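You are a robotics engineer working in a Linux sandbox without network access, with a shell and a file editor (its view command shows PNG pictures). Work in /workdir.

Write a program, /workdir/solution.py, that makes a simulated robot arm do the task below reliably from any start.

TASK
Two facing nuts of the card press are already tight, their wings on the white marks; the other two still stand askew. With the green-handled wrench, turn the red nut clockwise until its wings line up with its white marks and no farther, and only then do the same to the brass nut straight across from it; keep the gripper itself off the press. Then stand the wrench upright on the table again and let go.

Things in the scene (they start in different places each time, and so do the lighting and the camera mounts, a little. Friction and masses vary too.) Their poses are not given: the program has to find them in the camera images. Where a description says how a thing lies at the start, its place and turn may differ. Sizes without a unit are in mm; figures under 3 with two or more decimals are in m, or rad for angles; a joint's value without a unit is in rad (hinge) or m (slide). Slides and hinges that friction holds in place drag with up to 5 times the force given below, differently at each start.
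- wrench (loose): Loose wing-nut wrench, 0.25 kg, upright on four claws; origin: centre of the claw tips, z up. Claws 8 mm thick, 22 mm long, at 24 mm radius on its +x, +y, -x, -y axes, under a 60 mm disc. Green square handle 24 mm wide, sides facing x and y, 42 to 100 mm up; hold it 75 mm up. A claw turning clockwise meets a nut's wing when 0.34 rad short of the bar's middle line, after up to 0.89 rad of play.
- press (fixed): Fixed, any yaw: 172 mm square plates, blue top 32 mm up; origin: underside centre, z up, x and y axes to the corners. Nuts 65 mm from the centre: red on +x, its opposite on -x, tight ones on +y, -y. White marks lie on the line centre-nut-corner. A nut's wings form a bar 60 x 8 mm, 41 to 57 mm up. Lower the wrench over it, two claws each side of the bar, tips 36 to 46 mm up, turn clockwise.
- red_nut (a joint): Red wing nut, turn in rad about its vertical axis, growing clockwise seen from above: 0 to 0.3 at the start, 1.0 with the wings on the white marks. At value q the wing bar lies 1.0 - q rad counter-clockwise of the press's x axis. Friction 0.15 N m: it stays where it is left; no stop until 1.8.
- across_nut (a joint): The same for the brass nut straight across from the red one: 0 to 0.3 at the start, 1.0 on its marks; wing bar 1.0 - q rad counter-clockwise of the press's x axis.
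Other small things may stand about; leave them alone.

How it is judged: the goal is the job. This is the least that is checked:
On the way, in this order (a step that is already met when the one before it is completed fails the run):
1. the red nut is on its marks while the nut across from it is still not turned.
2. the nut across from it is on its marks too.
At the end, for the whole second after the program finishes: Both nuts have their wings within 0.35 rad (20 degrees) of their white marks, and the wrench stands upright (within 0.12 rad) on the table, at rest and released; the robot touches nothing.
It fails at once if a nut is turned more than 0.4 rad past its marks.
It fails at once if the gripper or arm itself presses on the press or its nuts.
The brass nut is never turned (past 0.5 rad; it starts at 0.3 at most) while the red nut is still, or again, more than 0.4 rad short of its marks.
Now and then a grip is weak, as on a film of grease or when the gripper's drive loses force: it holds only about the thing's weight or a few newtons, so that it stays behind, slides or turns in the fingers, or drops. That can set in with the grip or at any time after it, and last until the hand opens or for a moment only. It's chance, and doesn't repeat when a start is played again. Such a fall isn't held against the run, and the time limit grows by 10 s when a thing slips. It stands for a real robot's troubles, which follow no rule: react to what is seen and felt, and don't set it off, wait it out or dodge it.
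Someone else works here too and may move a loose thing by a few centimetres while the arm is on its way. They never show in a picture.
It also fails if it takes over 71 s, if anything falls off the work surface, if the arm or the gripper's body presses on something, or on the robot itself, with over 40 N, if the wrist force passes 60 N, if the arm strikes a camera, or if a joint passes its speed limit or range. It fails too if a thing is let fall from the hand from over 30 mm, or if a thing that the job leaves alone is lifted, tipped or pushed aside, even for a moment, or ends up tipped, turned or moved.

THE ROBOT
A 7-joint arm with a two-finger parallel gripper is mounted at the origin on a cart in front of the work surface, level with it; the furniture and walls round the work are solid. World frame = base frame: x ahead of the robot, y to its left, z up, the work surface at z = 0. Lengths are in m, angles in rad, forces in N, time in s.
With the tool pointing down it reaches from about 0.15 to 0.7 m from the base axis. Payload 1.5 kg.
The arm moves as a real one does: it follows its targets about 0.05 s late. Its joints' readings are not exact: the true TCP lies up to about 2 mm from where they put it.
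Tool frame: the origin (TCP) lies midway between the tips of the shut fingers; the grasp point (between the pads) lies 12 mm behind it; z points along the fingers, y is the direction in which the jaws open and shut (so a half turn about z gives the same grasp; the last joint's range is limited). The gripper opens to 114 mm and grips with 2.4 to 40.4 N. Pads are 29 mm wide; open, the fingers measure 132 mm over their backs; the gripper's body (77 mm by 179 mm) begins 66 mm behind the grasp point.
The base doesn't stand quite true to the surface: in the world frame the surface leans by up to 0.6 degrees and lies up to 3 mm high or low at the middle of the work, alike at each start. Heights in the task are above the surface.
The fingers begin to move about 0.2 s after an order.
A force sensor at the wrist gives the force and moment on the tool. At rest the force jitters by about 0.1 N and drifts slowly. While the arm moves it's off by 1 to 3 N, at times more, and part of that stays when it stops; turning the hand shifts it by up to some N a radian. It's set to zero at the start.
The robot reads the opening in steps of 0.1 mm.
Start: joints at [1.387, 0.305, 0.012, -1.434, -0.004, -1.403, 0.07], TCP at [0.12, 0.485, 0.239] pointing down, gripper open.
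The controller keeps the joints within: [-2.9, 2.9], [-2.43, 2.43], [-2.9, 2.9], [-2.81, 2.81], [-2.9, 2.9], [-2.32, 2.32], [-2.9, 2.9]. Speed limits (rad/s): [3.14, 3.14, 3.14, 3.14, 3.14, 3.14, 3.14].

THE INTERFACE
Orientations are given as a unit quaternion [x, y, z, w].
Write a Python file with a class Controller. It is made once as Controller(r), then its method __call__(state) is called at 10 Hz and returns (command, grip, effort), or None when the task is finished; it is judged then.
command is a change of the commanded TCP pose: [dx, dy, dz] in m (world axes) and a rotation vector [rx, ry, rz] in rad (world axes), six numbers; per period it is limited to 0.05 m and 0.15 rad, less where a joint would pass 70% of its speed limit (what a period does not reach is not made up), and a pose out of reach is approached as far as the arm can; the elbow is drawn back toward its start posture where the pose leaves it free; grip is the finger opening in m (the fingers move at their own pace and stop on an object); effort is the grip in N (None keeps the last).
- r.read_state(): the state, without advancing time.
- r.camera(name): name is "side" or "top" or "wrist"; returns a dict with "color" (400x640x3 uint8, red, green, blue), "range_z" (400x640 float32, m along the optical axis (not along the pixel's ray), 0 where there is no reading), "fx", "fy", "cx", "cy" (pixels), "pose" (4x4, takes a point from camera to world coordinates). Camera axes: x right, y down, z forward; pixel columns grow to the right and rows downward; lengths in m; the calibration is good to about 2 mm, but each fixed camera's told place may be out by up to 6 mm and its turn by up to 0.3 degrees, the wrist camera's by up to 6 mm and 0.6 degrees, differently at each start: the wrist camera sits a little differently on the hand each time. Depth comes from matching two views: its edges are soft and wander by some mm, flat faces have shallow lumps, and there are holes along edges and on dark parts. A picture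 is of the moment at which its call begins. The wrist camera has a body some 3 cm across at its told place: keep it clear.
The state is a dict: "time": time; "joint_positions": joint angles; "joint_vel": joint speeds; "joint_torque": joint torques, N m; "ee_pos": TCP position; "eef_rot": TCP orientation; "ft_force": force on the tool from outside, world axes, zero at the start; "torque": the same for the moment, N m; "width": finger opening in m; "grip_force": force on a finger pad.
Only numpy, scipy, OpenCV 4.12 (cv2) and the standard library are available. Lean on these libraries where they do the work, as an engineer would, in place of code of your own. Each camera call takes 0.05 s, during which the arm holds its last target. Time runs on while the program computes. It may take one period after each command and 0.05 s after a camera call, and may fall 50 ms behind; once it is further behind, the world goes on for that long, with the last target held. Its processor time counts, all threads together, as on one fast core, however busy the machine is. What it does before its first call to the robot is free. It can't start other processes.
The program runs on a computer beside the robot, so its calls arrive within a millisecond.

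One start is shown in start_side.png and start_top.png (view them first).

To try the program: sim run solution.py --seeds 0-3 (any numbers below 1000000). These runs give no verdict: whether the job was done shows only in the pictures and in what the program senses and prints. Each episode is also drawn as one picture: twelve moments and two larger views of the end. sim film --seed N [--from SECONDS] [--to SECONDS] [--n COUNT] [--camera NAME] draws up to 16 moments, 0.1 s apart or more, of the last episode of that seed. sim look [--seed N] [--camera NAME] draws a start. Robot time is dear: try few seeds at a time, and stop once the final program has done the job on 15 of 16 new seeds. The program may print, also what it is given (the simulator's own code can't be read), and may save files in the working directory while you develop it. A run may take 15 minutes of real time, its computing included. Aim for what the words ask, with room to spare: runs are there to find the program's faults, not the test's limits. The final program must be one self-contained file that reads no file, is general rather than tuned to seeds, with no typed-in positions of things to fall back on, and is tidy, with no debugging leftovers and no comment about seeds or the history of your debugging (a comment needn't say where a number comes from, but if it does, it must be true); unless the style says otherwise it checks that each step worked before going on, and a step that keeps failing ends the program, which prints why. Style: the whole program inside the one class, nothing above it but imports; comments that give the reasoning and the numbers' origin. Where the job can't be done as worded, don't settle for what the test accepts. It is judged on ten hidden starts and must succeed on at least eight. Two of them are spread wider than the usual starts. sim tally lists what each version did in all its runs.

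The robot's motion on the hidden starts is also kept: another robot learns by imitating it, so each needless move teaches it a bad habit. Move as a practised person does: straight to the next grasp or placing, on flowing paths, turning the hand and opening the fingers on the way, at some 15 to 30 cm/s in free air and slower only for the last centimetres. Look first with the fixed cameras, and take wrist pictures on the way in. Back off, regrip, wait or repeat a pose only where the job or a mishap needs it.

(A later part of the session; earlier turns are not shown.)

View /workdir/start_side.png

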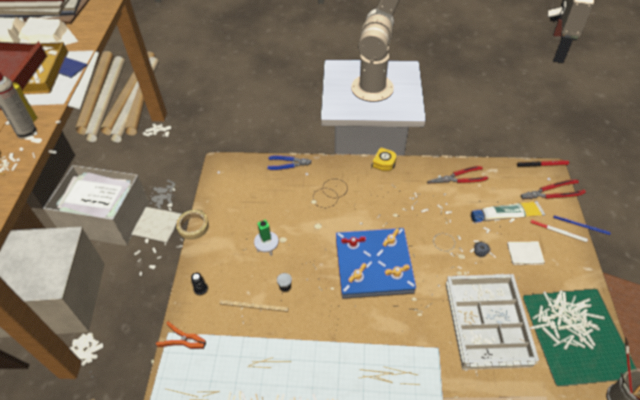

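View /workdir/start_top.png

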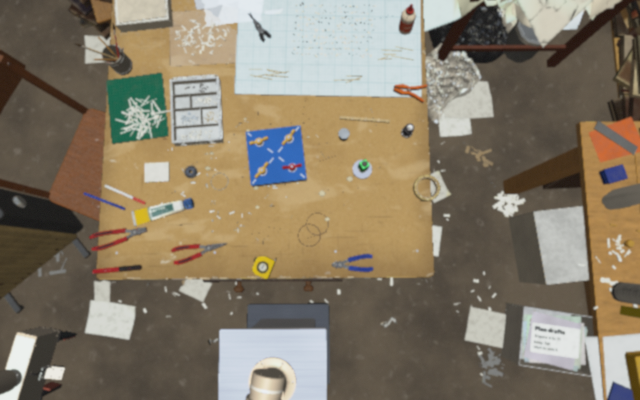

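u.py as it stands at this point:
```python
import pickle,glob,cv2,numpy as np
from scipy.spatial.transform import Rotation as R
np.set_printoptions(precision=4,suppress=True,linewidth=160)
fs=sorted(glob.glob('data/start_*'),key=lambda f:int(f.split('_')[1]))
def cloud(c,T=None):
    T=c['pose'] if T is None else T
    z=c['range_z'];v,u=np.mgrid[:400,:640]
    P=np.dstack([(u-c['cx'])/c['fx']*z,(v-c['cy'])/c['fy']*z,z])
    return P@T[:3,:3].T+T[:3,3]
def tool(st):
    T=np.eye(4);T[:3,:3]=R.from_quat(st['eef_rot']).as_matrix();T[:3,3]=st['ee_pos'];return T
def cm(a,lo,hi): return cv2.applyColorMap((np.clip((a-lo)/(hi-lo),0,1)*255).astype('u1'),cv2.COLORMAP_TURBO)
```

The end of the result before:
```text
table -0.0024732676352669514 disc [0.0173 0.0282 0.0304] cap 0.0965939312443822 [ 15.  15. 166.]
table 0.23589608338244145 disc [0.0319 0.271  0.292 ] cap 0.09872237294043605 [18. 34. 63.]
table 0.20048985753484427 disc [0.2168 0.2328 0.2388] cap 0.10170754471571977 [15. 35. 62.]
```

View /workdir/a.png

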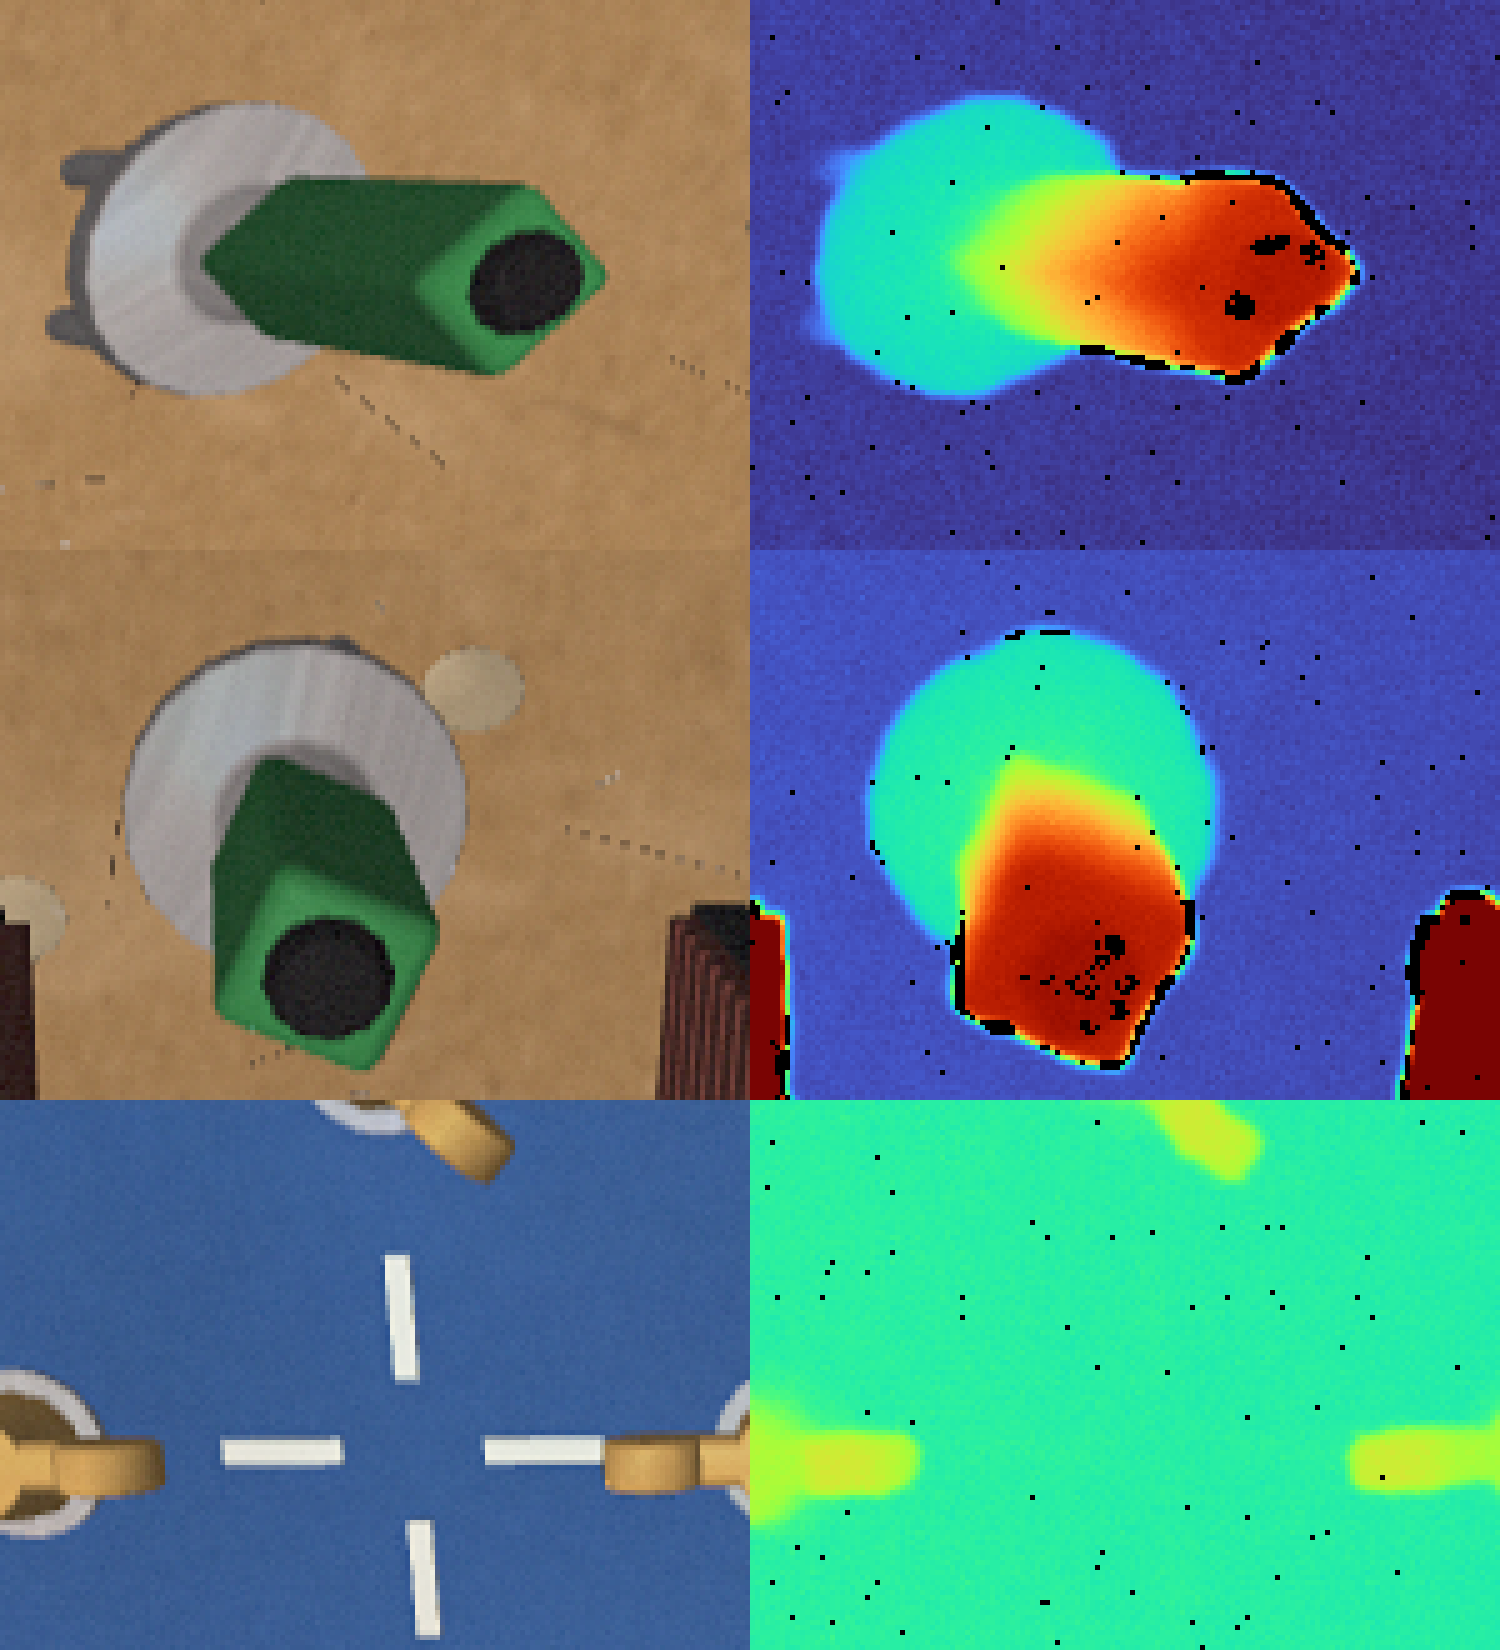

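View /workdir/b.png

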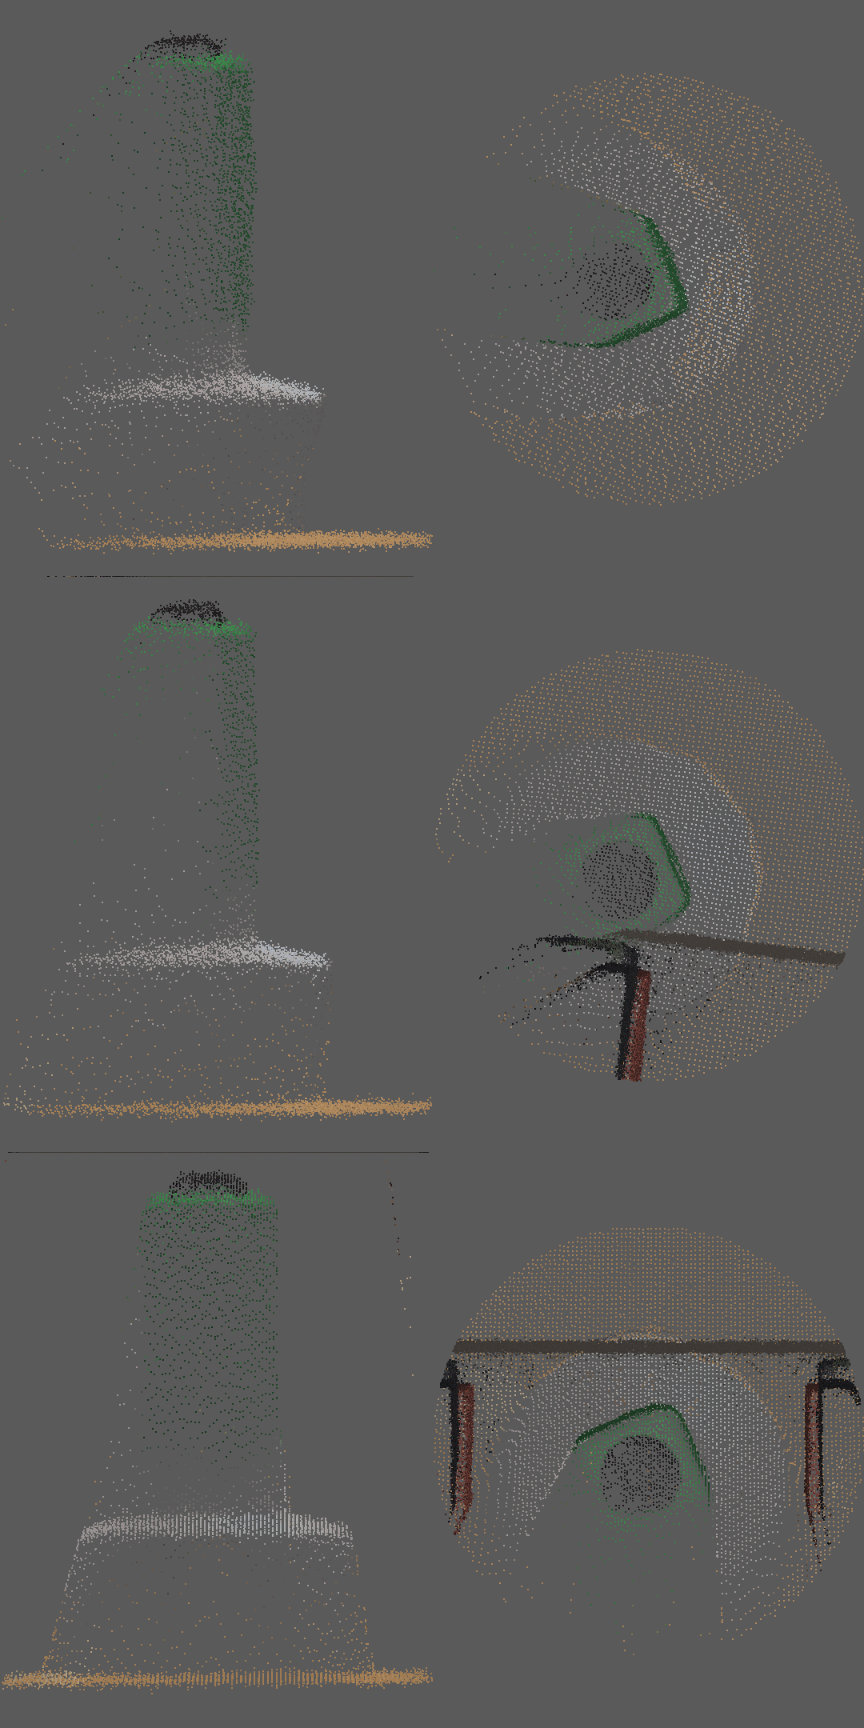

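```bash
cd /workdir; cat > solution.py <<'E'
from types import SimpleNamespace

import cv2
import numpy as np
from scipy.optimize import least_squares
from scipy.spatial.transform import Rotation


class Controller:
    NUT_RADIUS = 0.065
    PLATE_SIDE = 0.172
    PLATE_TOP = 0.032
    WING_MIDDLE = 0.049
    HANDLE = 0.024
    HANDLE_SPAN = (0.042, 0.100)
    DISC_RADIUS = 0.030
    DISC_SPAN = (0.022, 0.0315)
    TCP_ON_WRENCH = 0.063
    CLAW_LEAD = 0.34
    TIPS_ENGAGED = 0.041
    TIPS_CLEAR = 0.080
    DT = 0.1
    SPEED, ACCEL = 0.28, 0.8
    SPIN, SPIN_ACCEL = 1.2, 4.0
    GRIP_FORCE = 40.0
    OPEN = 0.056
    UP = np.array([0.0, 0.0, 1.0])
    NAMES = ("red", "brass")

    class Mishap(Exception):
        pass

    class GiveUp(Exception):
        pass

    def __init__(self, r):
        self.r = r
        self.rays = {}
        self.camera_shift = np.zeros(3)
        self.plan = np.zeros((0, 6))
        self.last_step = np.zeros(6)
        self.opening = 0.114
        self.held = None
        self.touching = False
        self.nut_turn = [None, None]
        self.job = self.run()

    def __call__(self, state):
        self.state = state
        try:
            return next(self.job, None)
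        except self.GiveUp as why:
            self.say(f"stopping: {why}")
            return None

    def say(self, text):
        print(f"[{self.state['time']:5.1f} s] {text}")

    @staticmethod
    def wrap(angle, period=2 * np.pi):
        return (angle + period / 2) % period - period / 2

    @staticmethod
    def heading(angle):
        return np.array([np.cos(angle), np.sin(angle), 0.0])

    @staticmethod
    def yaw_of(rot):
        x = rot.as_matrix()[:, 0]
        return np.arctan2(x[1], x[0])

    @staticmethod
    def pointing_down(yaw):
        return Rotation.from_euler("xz", [np.pi, yaw])

    # ---------------------------------------------------------------- seeing
    def look(self, name):
        state = self.r.read_state()
        pic = self.r.camera(name)
        hand_rot = Rotation.from_quat(state["eef_rot"])
        rot, eye = pic["pose"][:3, :3], pic["pose"][:3, 3]
        if name == "wrist":
            eye = eye + hand_rot.apply(self.camera_shift)
        depth = pic["range_z"]
        if name not in self.rays:
            v, u = np.indices(depth.shape)
            self.rays[name] = np.dstack([(u - pic["cx"]) / pic["fx"], (v - pic["cy"]) / pic["fy"], np.ones(depth.shape)]).astype(np.float32)
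        rays = cv2.transform(self.rays[name], rot)
        xyz = rays * depth[..., None] + eye.astype(np.float32)
        hue, sat, val = cv2.split(cv2.cvtColor(pic["color"], cv2.COLOR_RGB2HSV))
        valid = depth > 0
        return SimpleNamespace(
            name=name, xyz=xyz, rays=rays, eye=eye, rot=rot, depth=depth, valid=valid, pic=pic,
            hand_pos=np.array(state["ee_pos"]), hand_rot=hand_rot, width=state["width"],
            blue=valid & (hue > 98) & (hue < 125) & (sat > 90),
            green=valid & (hue > 45) & (hue < 85) & (sat > 80) & (val > 25),
            red=valid & ((hue < 8) | (hue > 168)) & (sat > 70),
            brass=valid & (hue > 9) & (hue < 35) & (sat > 70),
            pale=valid & (sat < 60) & (val > 80))

    @staticmethod
    def on_level(view, mask, z):
        rays = view.rays[mask]
        return view.eye + rays * ((z - view.eye[2]) / rays[:, 2:])

    @staticmethod
    def blobs(mask, least):
        count, labels, stats, _ = cv2.connectedComponentsWithStats(mask.astype(np.uint8))
        order = 1 + np.argsort(-stats[1:, cv2.CC_STAT_AREA])
        return [labels == k for k in order[:6] if stats[k, cv2.CC_STAT_AREA] >= least]

    @staticmethod
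    def core(mask):
        return cv2.erode(mask.astype(np.uint8), np.ones((5, 5), np.uint8)) > 0

    @staticmethod
    def thin(points, most):
        return points[np.linspace(0, len(points) - 1, min(most, len(points))).astype(int)].astype(float)

    def calibrate_wrist(self):
        view = self.look("wrist")
        p = view.hand_rot.inv().apply(view.xyz[view.red & (view.depth < 0.2)] - view.hand_pos)
        p = p[(abs(p[:, 0]) < 0.03) & (abs(p[:, 2] + 0.025) < 0.04) & (abs(abs(p[:, 1]) - view.width / 2) < 0.012)]
        pads = [p[p[:, 1] < 0], p[p[:, 1] > 0]]
        if min(map(len, pads)) < 100:
            self.say("finger pads not seen")
            return
        seen = np.mean([[np.percentile(q[:, 0], 98), np.median(q[:, 1]), np.percentile(q[:, 2], 2)] for q in pads], axis=0)
        self.camera_shift = np.clip([0.0145, 0.0, -0.0505] - seen, -0.008, 0.008)

    def over_bench(self, view):
        x, y, z = np.moveaxis(view.xyz, -1, 0)
        return view.valid & (x > 0.1) & (x * x + y * y < 0.85 ** 2) & (z > -0.02) & (z < 0.2)

    def spot_press(self, view):
        z = view.xyz[..., 2]
        for blob in self.blobs(view.blue & self.over_bench(view) & (abs(z - self.PLATE_TOP) < 0.02), 500):
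            top = np.median(z[blob])
            centre, sides, degrees = cv2.minAreaRect(self.on_level(view, blob, top)[:, :2].astype(np.float32))
            if max(abs(np.array(sides) - self.PLATE_SIDE)) > 0.025:
                continue
            centre = np.r_[centre, top - self.PLATE_TOP]
            corners = np.radians(degrees) + np.pi / 4 + np.arange(4) * np.pi / 2
            red = view.xyz[view.red & (z > top - 0.005)]
            votes = [np.sum(np.linalg.norm((red - centre - self.NUT_RADIUS * self.heading(a))[:, :2], axis=1) < 0.035) for a in corners]
            if max(votes) >= 10:
                return centre, corners[np.argmax(votes)]
        return None

    def spot_wrench(self, view):
        z = view.xyz[..., 2]
        best, best_miss = None, 0.03
        for blob in self.blobs(view.green & self.over_bench(view) & (z > 0.04), 12):
            p = view.xyz[blob]
            top = np.percentile(p[:, 2], 90)
            spread = np.linalg.norm(p[:, :2] - np.median(p[:, :2], axis=0), axis=1)
            miss = abs(top - self.HANDLE_SPAN[1]) + abs(np.median(spread) - self.HANDLE / 2)
            if miss < best_miss:
                best, best_miss = np.r_[np.median(p[p[:, 2] > top - 0.02, :2], axis=0), 0.0], miss
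        return best

    def survey(self):
        views = [self.look("top"), self.look("side")]
        presses = [p for p in map(self.spot_press, views) if p is not None]
        wrenches = [w for w in map(self.spot_wrench, views) if w is not None]
        if not presses or not wrenches:
            return False
        self.press = np.mean([p[0] for p in presses], axis=0)
        self.press_yaw = presses[0][1]
        self.press_weight = 0.0
        self.wrench = SimpleNamespace(pos=wrenches[0], rot=None)
        points = views[0].xyz[self.over_bench(views[0]) & (views[0].xyz[..., 2] > 0.02)]
        self.clutter = points[np.linalg.norm((points - self.wrench.pos)[:, :2], axis=1) > 0.045]
        return True

    def nut_pos(self, nut):
        return self.press + self.NUT_RADIUS * self.heading(self.press_yaw + nut * np.pi)

    def refine_press(self, view):
        p = view.xyz[view.blue][::7]
        p = p[(np.linalg.norm((p - self.press)[:, :2], axis=1) < 0.12) & (abs(p[:, 2] - self.press[2] - self.PLATE_TOP) < 0.015)]
        if len(p) < 500:
            return False
        top = np.median(p[:, 2])
        marks = self.on_level(view, view.pale & (abs(view.xyz[..., 2] - top) < 0.005), top)[:, :2]

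        def in_press(x, points):
            return (points - x[:2]) @ np.array([self.heading(x[2])[:2], self.heading(x[2] + np.pi / 2)[:2]]).T

        x = np.r_[self.press[:2], self.press_yaw]
        for gate in (0.012, 0.004):
            q = in_press(x, marks)
            along, across = abs(q).max(axis=1), abs(q).min(axis=1)
            keep = (across < gate) & (along > 0.012) & (along < 0.114) & (abs(along - self.NUT_RADIUS) > 0.027)
            points, axis = marks[keep], abs(q[keep]).argmin(axis=1)
            if min(np.sum(axis == 0), np.sum(axis == 1)) < 60:
                return False
            x = least_squares(lambda x: in_press(x, points)[np.arange(len(axis)), axis], x, loss="soft_l1", f_scale=0.002, x_scale=[1, 1, 10], max_nfev=8).x
        weight = len(points) / np.sum((view.eye - self.press) ** 2) ** 2
        self.press_weight += weight
        share = weight / self.press_weight
        self.press = self.press + share * (np.r_[x[:2], top - self.PLATE_TOP] - self.press)
        self.press_yaw += share * (x[2] - self.press_yaw)
        self.debug = (x, top, len(points), share)
        return True

    def read_nut(self, view, nut):
        """The nut's turn q, or None if too little of its wings shows."""
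        centre = self.nut_pos(nut)
        height = view.xyz[..., 2] - centre[2]
        mask = (view.brass if nut else view.red) & (height > 0.040) & (height < 0.064)
        p = (self.on_level(view, mask, centre[2] + self.WING_MIDDLE) - centre) @ [1, 1j, 0]
        p = p[abs(p) < 0.036]
        wings = p[abs(p) > 0.017]
        pixel = np.linalg.norm(view.eye - centre - self.WING_MIDDLE * self.UP) / view.pic["fx"]
        if len(wings) * pixel ** 2 < 130e-6:
            return None
        angle = np.angle(np.sum(wings ** 2)) / 2
        ends = [wings[(wings * np.exp(-1j * angle)).real * s > 0] for s in (1, -1)]
        if min(map(len, ends)) * pixel ** 2 < 60e-6:
            return None
        angle = np.angle(ends[0].mean() - ends[1].mean())
        return 1.0 - self.wrap(angle - self.press_yaw, np.pi)

    def wrench_distance(self, q, is_handle):
        lo, hi = np.where(is_handle[:, None], self.HANDLE_SPAN, self.DISC_SPAN).T
        side = np.where(is_handle, abs(q[:, :2]).max(axis=1) - self.HANDLE / 2, np.hypot(q[:, 0], q[:, 1]) - self.DISC_RADIUS)
        end = np.maximum(lo - q[:, 2], q[:, 2] - hi)
        return np.hypot(np.maximum(side, 0), np.maximum(end, 0)) + np.minimum(np.maximum(side, end), 0)

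    def fit_wrench(self, handle, pale, pos, rot):
        """Refine a pose guess on the handle's and the disc's points."""
        pivot = 0.07 * self.UP
        q = rot.inv().apply(pale - pos)
        disc = self.thin(pale[(abs(np.hypot(q[:, 0], q[:, 1]) - 0.024) < 0.008) & (abs(q[:, 2] - 0.03) < 0.015)], 120)
        points = rot.inv().apply(np.vstack([handle, disc]) - pos) - pivot
        is_handle = np.arange(len(points)) < len(handle)

        def misfit(x):
            q = (points - x[:3]) @ cv2.Rodrigues(x[3:] / 0.03)[0] + pivot
            return np.r_[self.wrench_distance(q, is_handle), 0.1 * x]

        fit = least_squares(misfit, np.zeros(6), loss="soft_l1", f_scale=0.0007, x_scale=0.01, ftol=1e-3, max_nfev=15)
        turn = Rotation.from_rotvec(fit.x[3:] / 0.03)
        return SimpleNamespace(pos=pos + rot.apply(fit.x[:3] + pivot - turn.apply(pivot)), rot=rot * turn,
                               share=np.mean(abs(fit.fun[:-6]) < 0.0015), disc=len(disc))

    def see_wrench(self, view, near):
        """The upright wrench's pose."""
        close = np.linalg.norm(view.xyz[..., :2] - near[:2].astype(np.float32), axis=2) < 0.09
        blobs = self.blobs(view.green & close & (view.xyz[..., 2] > 0.03), 200)
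        if not blobs:
            return None
        handle = self.thin(view.xyz[self.core(blobs[0])], 250)
        if len(handle) < 60:
            return None
        pale = view.xyz[self.core(view.pale) & close]
        centre, _, degrees = cv2.minAreaRect(handle[:, :2].astype(np.float32))
        pos = np.r_[centre, np.percentile(handle[:, 2], 95) - self.HANDLE_SPAN[1]]
        fits = [self.fit_wrench(handle, pale, pos, Rotation.from_euler("z", degrees + d, degrees=True)) for d in (0, 45)]
        best = max(fits, key=lambda f: f.share)
        return best if best.share > 0.6 and best.disc > 20 else None

    def check_hold(self, view):
        """Measure the wrench in the hand."""
        pos, rot = view.hand_pos + view.hand_rot.apply(self.held.pos), view.hand_rot * self.held.rot
        close = np.linalg.norm(view.xyz - view.hand_pos.astype(np.float32), axis=2) < 0.09
        handle = self.thin(view.xyz[self.core(view.green) & close], 250)
        if len(handle) < 60:
            raise self.Mishap("the wrench is not seen in the hand")
        fit = self.fit_wrench(handle, view.xyz[self.core(view.pale) & close], pos, rot)
        pos, rot = view.hand_rot.inv().apply(fit.pos - view.hand_pos), view.hand_rot.inv() * fit.rot
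        self.say(f"hold {np.round(pos*1000,1)} {np.round((rot*self.pointing_down(0).inv()).as_rotvec(),3)} {fit.share:.2f} {fit.disc}")
        return pos, rot

    # ---------------------------------------------------------------- moving
    def ticks_for(self, length, speed, accel):
        cruising = length > speed ** 2 / accel
        return max(2, int(np.ceil((length / speed + speed / accel if cruising else 2 * np.sqrt(length / accel)) / self.DT)))

    def add_move(self, shift=(0, 0, 0), turn=(0, 0, 0), speed=SPEED, spin=SPIN, delay=0, at_least=0):
        n = max(self.ticks_for(np.linalg.norm(shift), speed, self.ACCEL), self.ticks_for(np.linalg.norm(turn), spin, self.SPIN_ACCEL), at_least)
        ramp = max(speed / self.ACCEL / self.DT, 1.0) if np.any(shift) else spin / self.SPIN_ACCEL / self.DT
        middle = np.arange(n) + 0.5
        pace = np.minimum(np.minimum(middle, n - middle), ramp)
        delay = max(delay, 0)
        self.plan = np.vstack([self.plan, np.zeros((max(0, delay + n - len(self.plan)), 6))])
        self.plan[delay:delay + n] += np.outer(pace / pace.sum(), np.r_[shift, turn])
        return delay + n

    def end_pos(self):
        return self.pos + self.plan[:, :3].sum(axis=0)

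    def end_yaw(self):
        return self.yaw + self.plan[:, 5].sum()

    def way_left(self):
        return np.linalg.norm(self.plan[:, :2].sum(axis=0))

    def tick(self, nudge=(0, 0, 0)):
        step, self.plan = (self.plan[0].copy() if len(self.plan) else np.zeros(6)), self.plan[1:]
        step[:3] += nudge
        trim = np.zeros(6)
        if not self.touching and np.linalg.norm(self.last_step[:3]) < 0.012:
            error = np.r_[self.pos - self.state["ee_pos"], (self.rot * Rotation.from_quat(self.state["eef_rot"]).inv()).as_rotvec()]
            trim = np.clip(0.25 * (error - 0.55 * self.last_step), -np.repeat([0.002, 0.01], 3), np.repeat([0.002, 0.01], 3))
        self.pos = self.pos + step[:3]
        self.rot = Rotation.from_rotvec(step[3:]) * self.rot
        self.yaw += step[5]
        self.last_step = step
        yield step + trim, self.opening, self.GRIP_FORCE
        if self.held is not None and self.state["width"] < 0.015:
            raise self.Mishap("dropped")

    def follow(self, leave=0):
        while len(self.plan) > leave:
            yield from self.tick()

    def steer(self, pos, yaw, at_least=0):
        return self.add_move(pos - self.end_pos(), (yaw - self.end_yaw()) * self.UP, at_least=at_least)

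    def clearance(self, a, b, margin):
        d = (b - a)[:2]
        p = self.clutter[:, :2] - a[:2]
        t = np.clip(p @ d / max(d @ d, 1e-9), 0, 1)
        z = self.clutter[np.linalg.norm(p - np.outer(t, d), axis=1) < margin, 2]
        return np.sort(z)[-5] if len(z) >= 5 else 0.0

    def nearest_yaw(self, yaw, wanted):
        return wanted + self.wrap(yaw - wanted, np.pi / 2)

    # ---------------------------------------------------------------- the job
    def pick(self):
        wrench = self.wrench
        wanted = np.arctan2(wrench.pos[1], wrench.pos[0]) + 0.6
        hover = 0.135
        n = self.steer(np.r_[wrench.pos[:2], self.pos[2]], wanted)
        self.add_move([0, 0, hover - self.pos[2]], delay=n // 3, at_least=n - n // 3)
        self.opening = self.OPEN
        for distance in (0.22, 0.10, 0.015):
            while self.way_left() > distance:
                yield from self.tick()
            view = self.look("wrist")
            seen = self.see_wrench(view, wrench.pos)
            if seen is not None:
                wrench = seen
                self.say(f"wrench {np.round(seen.pos*1000,1)} {np.round(seen.rot.as_rotvec(),3)} {seen.share:.2f} {seen.disc}")
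                wanted = self.nearest_yaw(self.yaw_of(seen.rot), wanted)
                grasp = seen.pos + seen.rot.apply(self.TCP_ON_WRENCH * self.UP)
                self.steer(np.r_[grasp[:2], self.end_pos()[2]], wanted, at_least=max(3, len(self.plan)))
            yield from self.tick()
        if wrench.rot is None:
            raise self.GiveUp("no wrench")
        self.add_move([0, 0, grasp[2] - self.end_pos()[2]], speed=0.15, delay=len(self.plan) - 4)
        yield from self.follow(leave=2)
        self.opening = 0.0
        for _ in range(12):
            yield from self.tick()
            if self.state["grip_force"] > 20:
                break
        self.home = self.pos.copy()
        self.held = SimpleNamespace(pos=np.array([0, 0, self.TCP_ON_WRENCH]), rot=self.pointing_down(0))

    def tcp_for(self, tips, yaw):
        return tips - self.pointing_down(yaw).apply(self.held.pos)

    def tighten(self, nut):
        def entry():
            q = self.nut_turn[nut] if self.nut_turn[nut] is not None else 0.15
            return self.nearest_yaw(self.press_yaw + 1.0 - q + np.pi / 4, wanted)
        centre = self.nut_pos(nut)
        wanted = np.arctan2(centre[1], centre[0]) + 0.65
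        wanted = entry()
        over = self.tcp_for(centre + self.TIPS_CLEAR * self.UP, wanted)
        n = self.add_move([0, 0, over[2] - self.pos[2]])
        self.add_move(np.r_[(over - self.pos)[:2], 0], (wanted - self.yaw) * self.UP, delay=n - 2)
        total = self.way_left()
        for distance in (0.6 * total, 0.015):
            while self.way_left() > distance:
                yield from self.tick()
            view = self.look("wrist")
            pos, rot = self.check_hold(view)
            self.held.pos = np.array([pos[0], 0, pos[2]])
            ok = self.refine_press(view)
            qs = [self.read_nut(view, k) for k in (0, 1)]
            self.say(f"press {ok} {self.debug} {qs}")
            for k in (0, 1):
                if qs[k] is not None:
                    self.nut_turn[k] = qs[k]
            self.steer(self.tcp_for(self.nut_pos(nut) + self.TIPS_CLEAR * self.UP, entry()), entry(), at_least=max(3, len(self.plan)))
            yield from self.tick()
        self.add_move([0, 0, self.TIPS_ENGAGED - self.TIPS_CLEAR], speed=0.08, delay=len(self.plan) - 2)
        yield from self.follow()
        self.touching = True
        zero = np.array(self.state["ft_force"])
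        start = self.yaw
        finish = start - (start - self.press_yaw - self.CLAW_LEAD - 0.3) % (np.pi / 2) - 0.3
        self.say(f"turn {finish-start:.2f}")
        self.add_move(turn=(finish - start) * self.UP, spin=0.9)
        while len(self.plan):
            force = (self.state["ft_force"] - zero) * [1, 1, 0]
            size = np.linalg.norm(force)
            yield from self.tick(force / max(size, 1e-9) * min(max(size - 3, 0) * 1e-4, 0.0015))
        yield from self.tick()
        yield from self.tick()
        self.add_move(turn=0.15 * self.UP)
        yield from self.follow(leave=2)
        self.touching = False

    def put_down(self):
        n = self.add_move([0, 0, self.TIPS_CLEAR - self.TIPS_ENGAGED])
        n = self.add_move(np.r_[(self.home - self.pos)[:2], 0], delay=n - 2)
        total = self.way_left()
        for distance in (total - 0.09, 0.03):
            while self.way_left() > distance:
                yield from self.tick()
            view = self.look("wrist")
            self.check_hold(view)
            self.say(f"{[self.read_nut(view, k) for k in (0, 1)]}")
            yield from self.tick()
        self.add_move([0, 0, self.home[2] + 0.01 - self.end_pos()[2]], speed=0.15)
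        self.add_move([0, 0, -0.012], speed=0.03, delay=len(self.plan) - 1)
        yield from self.follow()
        self.held = None
        self.opening = self.OPEN
        for _ in range(4):
            yield from self.tick()
        self.add_move([0, 0, 0.07])
        yield from self.follow()

    def run(self):
        self.pos = np.array(self.state["ee_pos"])
        self.rot = Rotation.from_quat(self.state["eef_rot"])
        self.yaw = self.yaw_of(self.rot)
        self.rot = self.pointing_down(self.yaw)
        self.debug = None
        if not self.survey():
            raise self.GiveUp("not found")
        self.calibrate_wrist()
        self.say(f"{self.press} {self.press_yaw} {self.wrench.pos} {self.camera_shift}")
        try:
            yield from self.pick()
            yield from self.tighten(0)
            yield from self.tighten(1)
            yield from self.put_down()
        except self.Mishap as why:
            raise self.GiveUp(why)
E
cat > off.py <<'E'
from u import *
import time,importlib,solution
class Fake:
    def __init__(s): s.c=None
    def read_state(s): return s.st
    def camera(s,n): return s.d[n]
def mk(d,st):
    r=Fake();r.d=d;r.st=st;C=solution.Controller(r);C.state=st;return C,r
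if __name__=='__main__':
  for f in fs:
    d=pickle.load(open(f,'rb'));C,r=mk(d,d['st']);t=time.time();ok=C.survey();C.calibrate_wrist()
    print(ok,C.press,round(C.press_yaw,3),C.wrench.pos,C.camera_shift*1000,round(time.time()-t,3),[[C.read_nut(C.look(n),k) for k in(0,1)] for n in('top','side')])
  for f in glob.glob('data/fly*'):
    log,pics=pickle.load(open(f,'rb'));C,r=mk({c['name']:c for c in pics[:3]},pics[0]['st']);C.survey();C.calibrate_wrist()
    print(C.press,C.press_yaw,C.wrench.pos,C.camera_shift)
    for c in pics[3:]:
        r.d={'wrist':c};r.st=c['st'];t=time.time();v=C.look('wrist');t1=time.time();w=C.see_wrench(v,C.wrench.pos);t2=time.time();C.debug=None;ok=C.refine_press(v);q=[C.read_nut(v,k) for k in(0,1)];t3=time.time()
        C.press_yaw+=np.pi/2; 
        print(np.array([t1-t,t2-t1,t3-t2]).round(3),w and (w.pos*1000,w.rot.as_rotvec(),round(w.share,2),w.disc),C.debug,[x and round(x,3) for x in q+[C.read_nut(v,1)]])
        C.press_yaw-=np.pi/2
E
OMP_NUM_THREADS=1 python off.py | sed 's/np.float[0-9]*//g;s/array//g'
```

```text
True [ 0.6229  0.0699 -0.0027] 3.442 [ 0.5887 -0.2049  0.    ] [ 4.7353 -1.6612  0.5544] 0.041 [[None, (0.1357019528427128)], [None, (0.12360839069073393)]]
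True [0.5812 0.1057 0.0024] 2.449 [ 0.4819 -0.1557  0.    ] [3.5743 4.3464 0.6229] 0.03 [[None, None], [(0.12291590717366585), (0.19313871065152322)]]
True [ 0.6645  0.0311 -0.0014] 3.853 [ 0.6192 -0.1905  0.    ] [ 5.6199 -0.4858 -1.1793] 0.031 [[None, (0.1980932654546157)], [(0.36339632914422904), (0.17456584666186759)]]
True [0.5687 0.0186 0.0023] 7.007 [ 0.4229 -0.3257  0.    ] [1.1635 0.0759 1.9501] 0.03 [[None, None], [(0.09017925129487736), (0.28033854880559694)]]
True [ 0.5299  0.0654 -0.0045] 3.784 [ 0.4296 -0.2804  0.    ] [ 0.0727  0.1704 -5.0692] 0.032 [[None, None], [(0.2834906712817622), (0.25298099084314707)]]
True [ 0.6781 -0.0189 -0.0025] 4.91 [ 0.5482 -0.3506  0.    ] [-2.9193 -1.1051 -2.7084] 0.033 [[None, None], [None, None]]
True [ 0.5782  0.1006 -0.0069] 4.881 [ 0.5145 -0.3554  0.    ] [1.6017 1.9426 0.7146] 0.038 [[None, (0.22840636965344707)], [None, None]]
True [ 0.5826 -0.0504 -0.0017] 5.628 [ 0.4869 -0.2617  0.    ] [ 1.2873 -1.4633  4.1822] 0.039 [[None, None], [None, None]]
[ 0.6233  0.0698 -0.0031] 3.448136942706827 [ 0.591  -0.2033  0.    ] [ 0.0048 -0.0013  0.0006]
[0.003 0.007 0.001] None None [None, None, None]
[0.004 0.006 0.001] None None [None, None, None]
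[0.002 0.006 0.002] None None [None, None, None]
[0.003 0.006 0.01 ] None (([0.6208, 0.0704, 3.4539]), (0.028840467), 447, (1.0)) [(0.258), None, None]
[0.003 0.022 0.006] (([ 589.5777, -200.0811,   -3.2587]), ([ 0.0065,  0.0019, -0.4106]), (0.93), 120) (([0.621 , 0.072 , 3.4516]), (0.031325817), 615, (0.7124398972880308)) [(0.256), None, (0.995)]
[0.003 0.018 0.006] (([ 592.9451, -200.1297,   -1.1137]), ([ 0.0102, -0.0138,  1.1688]), (0.94), 120) (([0.6208, 0.0732, 3.4544]), (0.0334782), 597, (0.3554374667284917)) [(0.246), (0.115), (1.017)]
[0.003 0.022 0.005] (([ 589.782 , -199.4027,   -0.5172]), ([ 0.0079, -0.0062, -0.4467]), (0.96), 120) (([0.6208, 0.0737, 3.455 ]), (0.034300715), 493, (0.1752902162746748)) [(0.212), None, None]
[0.003 0.017 0.005] (([ 589.8005, -199.2217,   -0.1269]), ([ 0.0136, -0.0083,  1.2101]), (0.95), 120) (([0.6206, 0.0735, 3.4564]), (0.034199566), 364, (0.15395590860778255)) [(0.304), None, None]
[0.003 0.019 0.005] (([ 589.9692, -199.3164,   -0.2026]), ([ 0.0091, -0.0135,  1.1873]), (0.95), 120) (([0.6206, 0.0735, 3.4563]), (0.034238636), 365, (0.13211504089211012)) [(0.293), None, None]
[0.003 0.018 0.005] (([ 588.9275, -199.4431,   -0.408 ]), ([ 0.0116, -0.0076,  1.1455]), (0.95), 120) (([0.6208, 0.073 , 3.4544]), (0.034027606), 663, (0.23460642777256024)) [(0.207), None, None]
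[0.003 0.023 0.006] (([ 587.5806, -200.3981,   -1.3842]), ([-0.0098, -0.0099,  1.2218]), (0.94), 120) (([0.6205, 0.0716, 3.4542]), (0.032917142), 842, (0.36398239747313266)) [(0.25), (0.16), (0.992)]
[0.003 0.007 0.006] None (([0.6203, 0.0706, 3.4553]), (0.03214), 765, (0.24385055042417256)) [(0.263), (0.165), (0.997)]
[0.003 0.007 0.006] None (([0.6203, 0.0705, 3.4555]), (0.032164976), 773, (0.19835202913047018)) [(0.26), (0.163), (0.997)]
[0.003 0.007 0.006] None (([0.6203, 0.0704, 3.4561]), (0.032198876), 708, (0.1531005602235144)) [None, (0.163), (0.994)]
[0.5812 0.1056 0.0029] 2.4493176268585524 [ 0.4844 -0.156   0.    ] [0.0037 0.0048 0.0006]
[0.003 0.007 0.001] None None [None, None, None]
[0.003 0.006 0.001] None None [None, None, None]
[0.003 0.006 0.002] None None [None, None, None]
[0.003 0.006 0.006] None (([0.5752, 0.1044, 2.4459]), (0.030721307), 312, (1.0)) [None, None, None]
[0.003 0.013 0.005] (([ 488.8332, -165.9737,   -0.9924]), ([-0.0205,  0.013 ,  1.9242]), (0.91), 120) (([0.5753, 0.1072, 2.4582]), (0.031523287), 176, (0.4786913896350032)) [None, None, None]
[0.003 0.015 0.005] (([ 492.047 , -163.6741,   -0.6196]), ([ 0.0068, -0.0011,  1.3758]), (0.91), 120) (([0.5756, 0.1066, 2.4517]), (0.032632425), 661, (0.600746105627918)) [(0.037), None, None]
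[0.003 0.021 0.005] (([ 491.0337, -161.654 ,   -0.2303]), ([-0.0071, -0.0122,  1.413 ]), (0.93), 120) (([0.5756, 0.1068, 2.4508]), (0.033137113), 612, (0.30172937052870624)) [None, (0.114), None]
[0.003 0.021 0.003] (([ 490.2902, -165.5079,   -0.2336]), ([ 0.0017, -0.0159,  1.3405]), (0.95), 120) None [None, None, None]
[0.003 0.019 0.003] (([ 489.8807, -166.3139,   -0.2408]), ([-0.0004, -0.0051,  1.3623]), (0.93), 120) None [None, None, None]
[0.003 0.02  0.005] (([ 489.5454, -160.7617,   -0.1184]), ([-0.0027,  0.0283,  1.3803]), (0.94), 120) (([0.5758, 0.1065, 2.4522]), (0.032858416), 756, (0.40406178167405365)) [None, None, None]
[0.003 0.021 0.006] None (([0.5756, 0.1057, 2.4513]), (0.032584608), 896, (0.4653046278320595)) [(0.037), (0.121), (0.996)]
[0.003 0.006 0.006] None (([0.5756, 0.1053, 2.4515]), (0.03268677), 747, (0.2764879709986009)) [None, (0.111), (1.001)]
[0.002 0.006 0.006] None (([0.5756, 0.1053, 2.4517]), (0.032669723), 737, (0.21176322005039813)) [None, (0.111), (1.003)]
[0.003 0.006 0.005] None (([0.5756, 0.1052, 2.4513]), (0.03267619), 721, (0.17054380941719594)) [(0.043), (0.116), (1.004)]
```

```bash
cd /workdir; python - <<'E'
s=open('solution.py').read()
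s=s.replace('''        angle = np.angle(ends[0].mean() - ends[1].mean())
''','''        angle = np.angle(ends[0].mean() - ends[1].mean())
        outline = [centre + a * self.heading(angle) + b * self.heading(angle + np.pi / 2) + self.WING_MIDDLE * self.UP
                   for a in (-0.03, -0.02, 0.02, 0.03) for b in (-0.006, 0.006)]
        if not self.in_plain_view(view, np.array(outline)):
            return None
''')
s=s.replace('''    def read_nut(''','''    @staticmethod
    def in_plain_view(view, points):
        x, y, z = ((points - view.eye) @ view.rot).T
        u = np.round(x / z * view.pic["fx"] + view.pic["cx"]).astype(int)
        v = np.round(y / z * view.pic["fy"] + view.pic["cy"]).astype(int)
        rows, columns = view.depth.shape
        if min(u.min(), v.min()) < 0 or u.max() >= columns or v.max() >= rows:
            return False
        return not np.any(view.valid[v, u] & (view.depth[v, u] < z - 0.025))

    def read_nut(''')
a=s.index("    def fit_wrench");b=s.index("    def check_hold")
s=s[:a]+'''    def wrench_points(self, view, green, close):
        inner = self.core(green)
        if inner.sum() < 60:
            return None
        return SimpleNamespace(handle=self.thin(view.xyz[inner], 220), pale=view.xyz[self.core(view.pale) & close],
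                               rim=self.thin(view.rays[green & ~self.core(green, 3)], 160), eye=view.eye)

    def fit_wrench(self, seen, pos, rot):
        """Refine a pose guess on the handle's and the disc's points."""
        pivot = 0.07 * self.UP
        back = rot.inv()
        q = back.apply(seen.pale - pos)
        disc = self.thin(seen.pale[(abs(np.hypot(q[:, 0], q[:, 1]) - 0.024) < 0.008) & (abs(q[:, 2] - 0.03) < 0.015)], 120)
        points = back.apply(np.vstack([seen.handle, disc]) - pos) - pivot
        is_handle = np.arange(len(points)) < len(seen.handle)
        eye, rim = back.apply(seen.eye - pos) - pivot, back.apply(seen.rim)

        def misfit(x):
            turn = cv2.Rodrigues(x[3:] / 0.03)[0]
            across = (rim @ turn)[:, 1::-1] * [-1, 1]
            across /= np.linalg.norm(across, axis=1, keepdims=True)
            stray = abs(across @ ((eye - x[:3]) @ turn)[:2]) - 0.0105 * abs(across).sum(axis=1) - 0.0012
            return np.r_[self.wrench_distance((points - x[:3]) @ turn + pivot, is_handle), 2 * np.maximum(stray, 0), 0.1 * x]

        fit = least_squares(misfit, np.zeros(6), loss="soft_l1", f_scale=0.0007, x_scale=0.01, ftol=1e-3, max_nfev=15)
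        turn = Rotation.from_rotvec(fit.x[3:] / 0.03)
        return SimpleNamespace(pos=pos + rot.apply(fit.x[:3] + pivot - turn.apply(pivot)), rot=rot * turn,
                               share=np.mean(abs(fit.fun[:-6]) < 0.0015), disc=len(disc))

    def see_wrench(self, view, near):
        """The upright wrench's pose."""
        close = np.linalg.norm(view.xyz[..., :2] - near[:2].astype(np.float32), axis=2) < 0.09
        blobs = self.blobs(view.green & close & (view.xyz[..., 2] > 0.03), 200)
        seen = self.wrench_points(view, blobs[0], close) if blobs else None
        if seen is None:
            return None
        centre, _, degrees = cv2.minAreaRect(seen.handle[:, :2].astype(np.float32))
        pos = np.r_[centre, np.percentile(seen.handle[:, 2], 95) - self.HANDLE_SPAN[1]]
        fits = [self.fit_wrench(seen, pos, Rotation.from_euler("z", degrees + d, degrees=True)) for d in (0, 45)]
        best = max(fits, key=lambda f: f.share)
        return best if best.share > 0.6 and best.disc > 20 else None

'''+s[b:]
s=s.replace('''        handle = self.thin(view.xyz[self.core(view.green) & close], 250)
        if len(handle) < 60:''','''        seen = self.wrench_points(view, view.green & close, close)
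        if seen is None:''').replace("self.fit_wrench(handle, view.xyz[self.core(view.pale) & close], pos, rot)","self.fit_wrench(seen, pos, rot)")
s=s.replace("def core(mask):","def core(mask, size=5):").replace("np.ones((5, 5), np.uint8)","np.ones((size, size), np.uint8)")
open('solution.py','w').write(s)
E
sed -i 's/w.pos\*1000/(w.pos+w.rot.apply([0,0,.07]))*1000/' off.py
OMP_NUM_THREADS=1 python off.py | sed 's/np.float[0-9]*//g;s/array//g' | tail -32 | cut -c1-250
cat > tail.py <<'E'

import pickle, os
_Base = Controller
class Controller(_Base):
    def __init__(s, r):
        s.log=[];s.pics=[];s.said=[]
        cam=r.camera
        class W:
            def read_state(_): return r.read_state()
            def camera(_,n):
                st=r.read_state();c=cam(n);s.pics.append(dict(c,st=st,name=n));return c
        super().__init__(W())
    def __call__(s, st):
        try: out=super().__call__(st)
        except Exception:
            import traceback;traceback.print_exc();print(traceback.format_exc());out=None
        s.log.append((st,s.pos.copy(),s.yaw,out))
        if out is None:
            key='%d_%d'%(s.pics[0]['pose'][0,3]*1e5,os.getpid())
            pickle.dump((s.log,s.pics),open('/workdir/data/run_%s.pkl'%key,'wb'));print('LOG',key)
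        return out
E
cat > pl.py <<'E'
from u import *
import sys
log,pics=pickle.load(open('data/run_%s.pkl'%sys.argv[1],'rb'))
a,b=(float(sys.argv[2]),float(sys.argv[3])) if len(sys.argv)>2 else (0,999)
np.set_printoptions(formatter={'float':lambda x:'%6.1f'%x})
for st,p,y,out in log:
  if a<=st['time']<=b:
    x=R.from_quat(st['eef_rot']).as_matrix()[:,0]
    print('%5.2f'%st['time'],st['ee_pos']*1000,(p-st['ee_pos'])*1000,'%5.2f %5.3f'%(y,np.arctan2(x[1],x[0])),st['ft_force'],'%5.2f %5.2f %5.2f'%tuple(st['torque']),'w%.1f g%.1f'%(st['width']*1000,st['grip_force']))
E
cat solution.py tail.py > dev.py; sim run dev.py --seeds 0-1
```

```text
True [ 0.5782  0.1006 -0.0069] 4.881 [ 0.5145 -0.3554  0.    ] [1.6017 1.9426 0.7146] 0.035 [[None, (0.22840636965344707)], [None, None]]
True [ 0.5826 -0.0504 -0.0017] 5.628 [ 0.4869 -0.2617  0.    ] [ 1.2873 -1.4633  4.1822] 0.034 [[None, None], [None, None]]
[ 0.6233  0.0698 -0.0031] 3.448136942706827 [ 0.591  -0.2033  0.    ] [ 0.0048 -0.0013  0.0006]
[0.003 0.007 0.001] None None [None, None, None]
[0.003 0.006 0.001] None None [None, None, None]
[0.003 0.007 0.002] None None [None, None, None]
[0.003 0.006 0.006] None (([0.6208, 0.0704, 3.4539]), (0.028840467), 447, (1.0)) [(0.258), None, None]
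[0.003 0.028 0.006] (([ 589.5377, -200.5452,   66.979 ]), ([ 0.0058, -0.0025,  1.168 ]), (0.96), 120) (([0.621 , 0.072 , 3.4516]), (0.031325817), 615, (0.7124398972880308)) [(0.256), None, None]
[0.003 0.026 0.006] (([ 589.4091, -199.8112,   68.6809]), ([ 0.0192, -0.0113,  1.1796]), (0.96), 120) (([0.6208, 0.0732, 3.4544]), (0.0334782), 597, (0.3554374667284917)) [(0.246), None, (1.017)]
[0.003 0.025 0.005] (([ 589.2298, -199.8216,   69.5772]), ([ 0.0103, -0.0054, -0.4435]), (0.98), 120) (([0.6208, 0.0737, 3.455 ]), (0.034300715), 493, (0.1752902162746748)) [(0.212), None, None]
[0.003 0.022 0.006] (([ 589.8586, -200.3354,   69.871 ]), ([-0.0031, -0.0061,  2.7611]), (0.97), 120) (([0.6206, 0.0735, 3.4564]), (0.034199566), 364, (0.15395590860778255)) [None, None, None]
[0.003 0.021 0.006] (([ 589.555 , -200.3285,   69.8186]), ([ 0.0094, -0.012 ,  1.1719]), (0.96), 120) (([0.6206, 0.0735, 3.4563]), (0.034238636), 365, (0.13211504089211012)) [None, None, None]
[0.003 0.02  0.007] (([ 588.9398, -200.3894,   69.5256]), ([ 0.0112, -0.0069,  1.1474]), (0.97), 120) (([0.6208, 0.073 , 3.4544]), (0.034027606), 663, (0.23460642777256024)) [(0.207), None, None]
[0.003 0.029 0.006] (([ 589.2808, -201.2892,   68.6568]), ([-0.0106, -0.0018,  1.2008]), (0.96), 120) (([0.6205, 0.0716, 3.4542]), (0.032917142), 842, (0.36398239747313266)) [(0.25), (0.16), (0.992)]
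[0.003 0.006 0.007] None (([0.6203, 0.0706, 3.4553]), (0.03214), 765, (0.24385055042417256)) [(0.263), (0.165), (0.997)]
[0.003 0.007 0.006] None (([0.6203, 0.0705, 3.4555]), (0.032164976), 773, (0.19835202913047018)) [(0.26), (0.163), (0.997)]
[0.003 0.006 0.006] None (([0.6203, 0.0704, 3.4561]), (0.032198876), 708, (0.1531005602235144)) [None, (0.163), (0.994)]
[0.5812 0.1056 0.0029] 2.4493176268585524 [ 0.4844 -0.156   0.    ] [0.0037 0.0048 0.0006]
[0.003 0.006 0.001] None None [None, None, None]
[0.003 0.006 0.001] None None [None, None, None]
[0.003 0.006 0.002] None None [None, None, None]
[0.003 0.007 0.006] None (([0.5752, 0.1044, 2.4459]), (0.030721307), 312, (1.0)) [None, None, None]
[0.003 0.015 0.006] (([ 488.4685, -164.3999,   68.9898]), ([-0.0203,  0.0149,  2.09  ]), (0.95), 120) (([0.5753, 0.1072, 2.4582]), (0.031523287), 176, (0.4786913896350032)) [None, None, None]
[0.003 0.019 0.005] (([ 492.8624, -160.6509,   69.4549]), ([0.0037, 0.0059, 1.4084]), (0.95), 120) (([0.5756, 0.1066, 2.4517]), (0.032632425), 661, (0.600746105627918)) [(0.037), None, None]
[0.003 0.025 0.005] (([ 489.682 , -164.4763,   69.6749]), ([-0.0011, -0.0161,  1.4123]), (0.95), 120) (([0.5756, 0.1068, 2.4508]), (0.033137113), 612, (0.30172937052870624)) [None, None, None]
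[0.003 0.025 0.003] (([ 489.5808, -166.0849,   69.7687]), ([ 0.0039, -0.0146,  1.3414]), (0.97), 120) None [None, None, None]
[0.003 0.028 0.003] (([ 489.6762, -165.9414,   69.7964]), ([ 0.0016, -0.0168,  1.338 ]), (0.96), 120) None [None, None, None]
[0.003 0.023 0.006] (([ 490.3919, -162.1744,   69.8217]), ([0.0028, 0.0156, 1.3819]), (0.94), 120) (([0.5758, 0.1065, 2.4522]), (0.032858416), 756, (0.40406178167405365)) [None, None, None]
[0.003 0.028 0.008] None (([0.5756, 0.1057, 2.4513]), (0.032584608), 896, (0.4653046278320595)) [(0.037), (0.121), (0.996)]
[0.003 0.007 0.006] None (([0.5756, 0.1053, 2.4515]), (0.03268677), 747, (0.2764879709986009)) [None, (0.111), (1.001)]
[0.003 0.007 0.006] None (([0.5756, 0.1053, 2.4517]), (0.032669723), 737, (0.21176322005039813)) [None, (0.111), (1.003)]
[0.003 0.008 0.006] None (([0.5756, 0.1052, 2.4513]), (0.03267619), 721, (0.17054380941719594)) [(0.043), (0.116), (1.004)]
seed 0: ran (18.8 s)
  peaks (forces smoothed over 0.04 s; joint_speed as a share of its limit): {'wrist_N': 14.39, 'joint_speed': 0.41}
  printed:
    [  0.0 s] [ 0.62330657  0.06989085 -0.00278425] 3.4480981937129664 [ 0.589476   -0.20555806  0.        ] [ 0.00474413 -0.00127631  0.00057   ]
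    [  2.6 s] wrench [ 589.4 -200.7   -2.8] [-0.005 -0.006  1.171] 0.95 120
    [  3.1 s] wrench [ 589.5 -199.8   -1.5] [ 0.01  -0.     1.152] 0.95 120
    [  3.5 s] wrench [ 5.910e+02 -1.994e+02 -4.000e-01] [ 0.003 -0.028  1.176] 0.96 120
    [  5.9 s] hold [ 1.4 -0.1 50.9] [0.016 0.02  0.022] 0.87 120
    [  5.9 s] press True (array([0.62095213, 0.07225184, 3.45576402]), np.float32(0.033472717), 714, np.float64(1.0)) [np.float64(0.24295481906712357), np.float64(0.1530034424259359)]
    [  6.5 s] hold [ 1.5  0.8 51.1] [0.009 0.02  0.044] 0.87 120
    [  6.5 s] press True (array([0.62089033, 0.07070235, 3.45454653]), np.float32(0.031871736), 672, np.float64(0.6444679397301697)) [None, np.float64(0.1696708176779893)]
    [  7.3 s] turn -1.20
    [ 10.2 s] hold [ 1.4 -0.8 51. ] [-0.001  0.019 -0.012] 0.86 120
    [ 10.2 s] press True (array([0.62146933, 0.07049693, 3.45423821]), np.float32(0.032220453), 549, np.float64(0.3265864168671333)) [None, np.float64(0.1650060222710743)]
    [ 10.8 s] hold [ 1.1  0.1 51.2] [0.02  0.016 0.018] 0.87 120
    [ 10.8 s] press True (array([0.62055031, 0.06967043, 3.45931359]), np.float32(0.032597125), 279, np.float64(0.11315712467683037)) [None, None]
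    [ 11.6 s] turn -1.28
    [ 14.6 s] hold [ 1.7  0.2 51.2] [0.017 0.023 0.033] 0.87 120
    [ 14.6 s] [None, np.float64(0.9725429169953301)]
    [ 15.3 s] hold [ 1.4 -1.4 51.1] [0.009 0.018 0.025] 0.86 120
    [ 15.3 s] [None, None]
    LOG 35821_1218
seed 1: ran (18.9 s)
  peaks (forces smoothed over 0.04 s; joint_speed as a share of its limit): {'wrist_N': 6.64, 'joint_speed': 0.45}
  printed:
    [  0.0 s] [0.58142337 0.10562377 0.00273055] 2.4487626740216504 [ 0.4847412  -0.15585747  0.        ] [0.00355264 0.00471368 0.000736  ]
    [  2.2 s] wrench [ 488.8 -159.9   -1.4] [-0.01   0.005  1.451] 0.94 120
    [  2.7 s] wrench [ 489.1 -164.2   -0.9] [1.000e-03 1.400e-02 1.349e+00] 0.93 120
    [  3.1 s] wrench [ 4.895e+02 -1.651e+02 -2.000e-01] [ 0.012 -0.013  1.355] 0.95 120
    [  5.6 s] hold [ 1.3 -0.2 61.9] [-0.004  0.013 -0.012] 0.93 120
    [  5.6 s] press True (array([0.57534266, 0.10598832, 2.45075655]), np.float32(0.03235817), 833, np.float64(1.0)) [np.float64(0.03890531503047301), None]
    [  6.3 s] hold [ 0.4 -0.9 61.9] [ 0.003  0.002 -0.029] 0.95 120
    [  6.3 s] press True (array([0.5752909 , 0.10506186, 2.45139053]), np.float32(0.03218001), 720, np.float64(0.4702397305477283)) [None, np.float64(0.1236129926987326)]
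    [  7.1 s] turn -1.41
    [ 10.2 s] hold [ 0.6 -0.3 62. ] [ 0.01   0.005 -0.027] 0.94 120
    [ 10.2 s] press True (array([0.57556474, 0.10527261, 2.45123554]), np.float32(0.032396957), 500, np.float64(0.26948332187832413)) [None, np.float64(0.1093502420752559)]
    [ 10.8 s] hold [ 0.4 -1.  62. ] [ 0.015  0.003 -0.008] 0.94 120
    [ 10.8 s] press True (array([0.57529016, 0.10545647, 2.45118723]), np.float32(0.03282319), 720, np.float64(0.2682860865750184)) [np.float64(0.9689807191549757), None]
    [ 11.6 s] turn -1.34
    [ 14.7 s] hold [ 0.9 -0.5 62. ] [ 0.012  0.008 -0.026] 0.95 120
    [ 14.7 s] [np.float64(0.9895782751047939), np.float64(0.9825141001992184)]
    [ 15.3 s] hold [ 1.4  0.4 62. ] [-0.009  0.014 -0.015] 0.95 120
    [ 15.3 s] [None, np.float64(0.9985222785459289)]
    LOG 35801_1220
seed 0 drawn, picture: /workdir/pics/film_12_0.png
seed 1 drawn, picture: /workdir/pics/film_12_1.png
2 run
```

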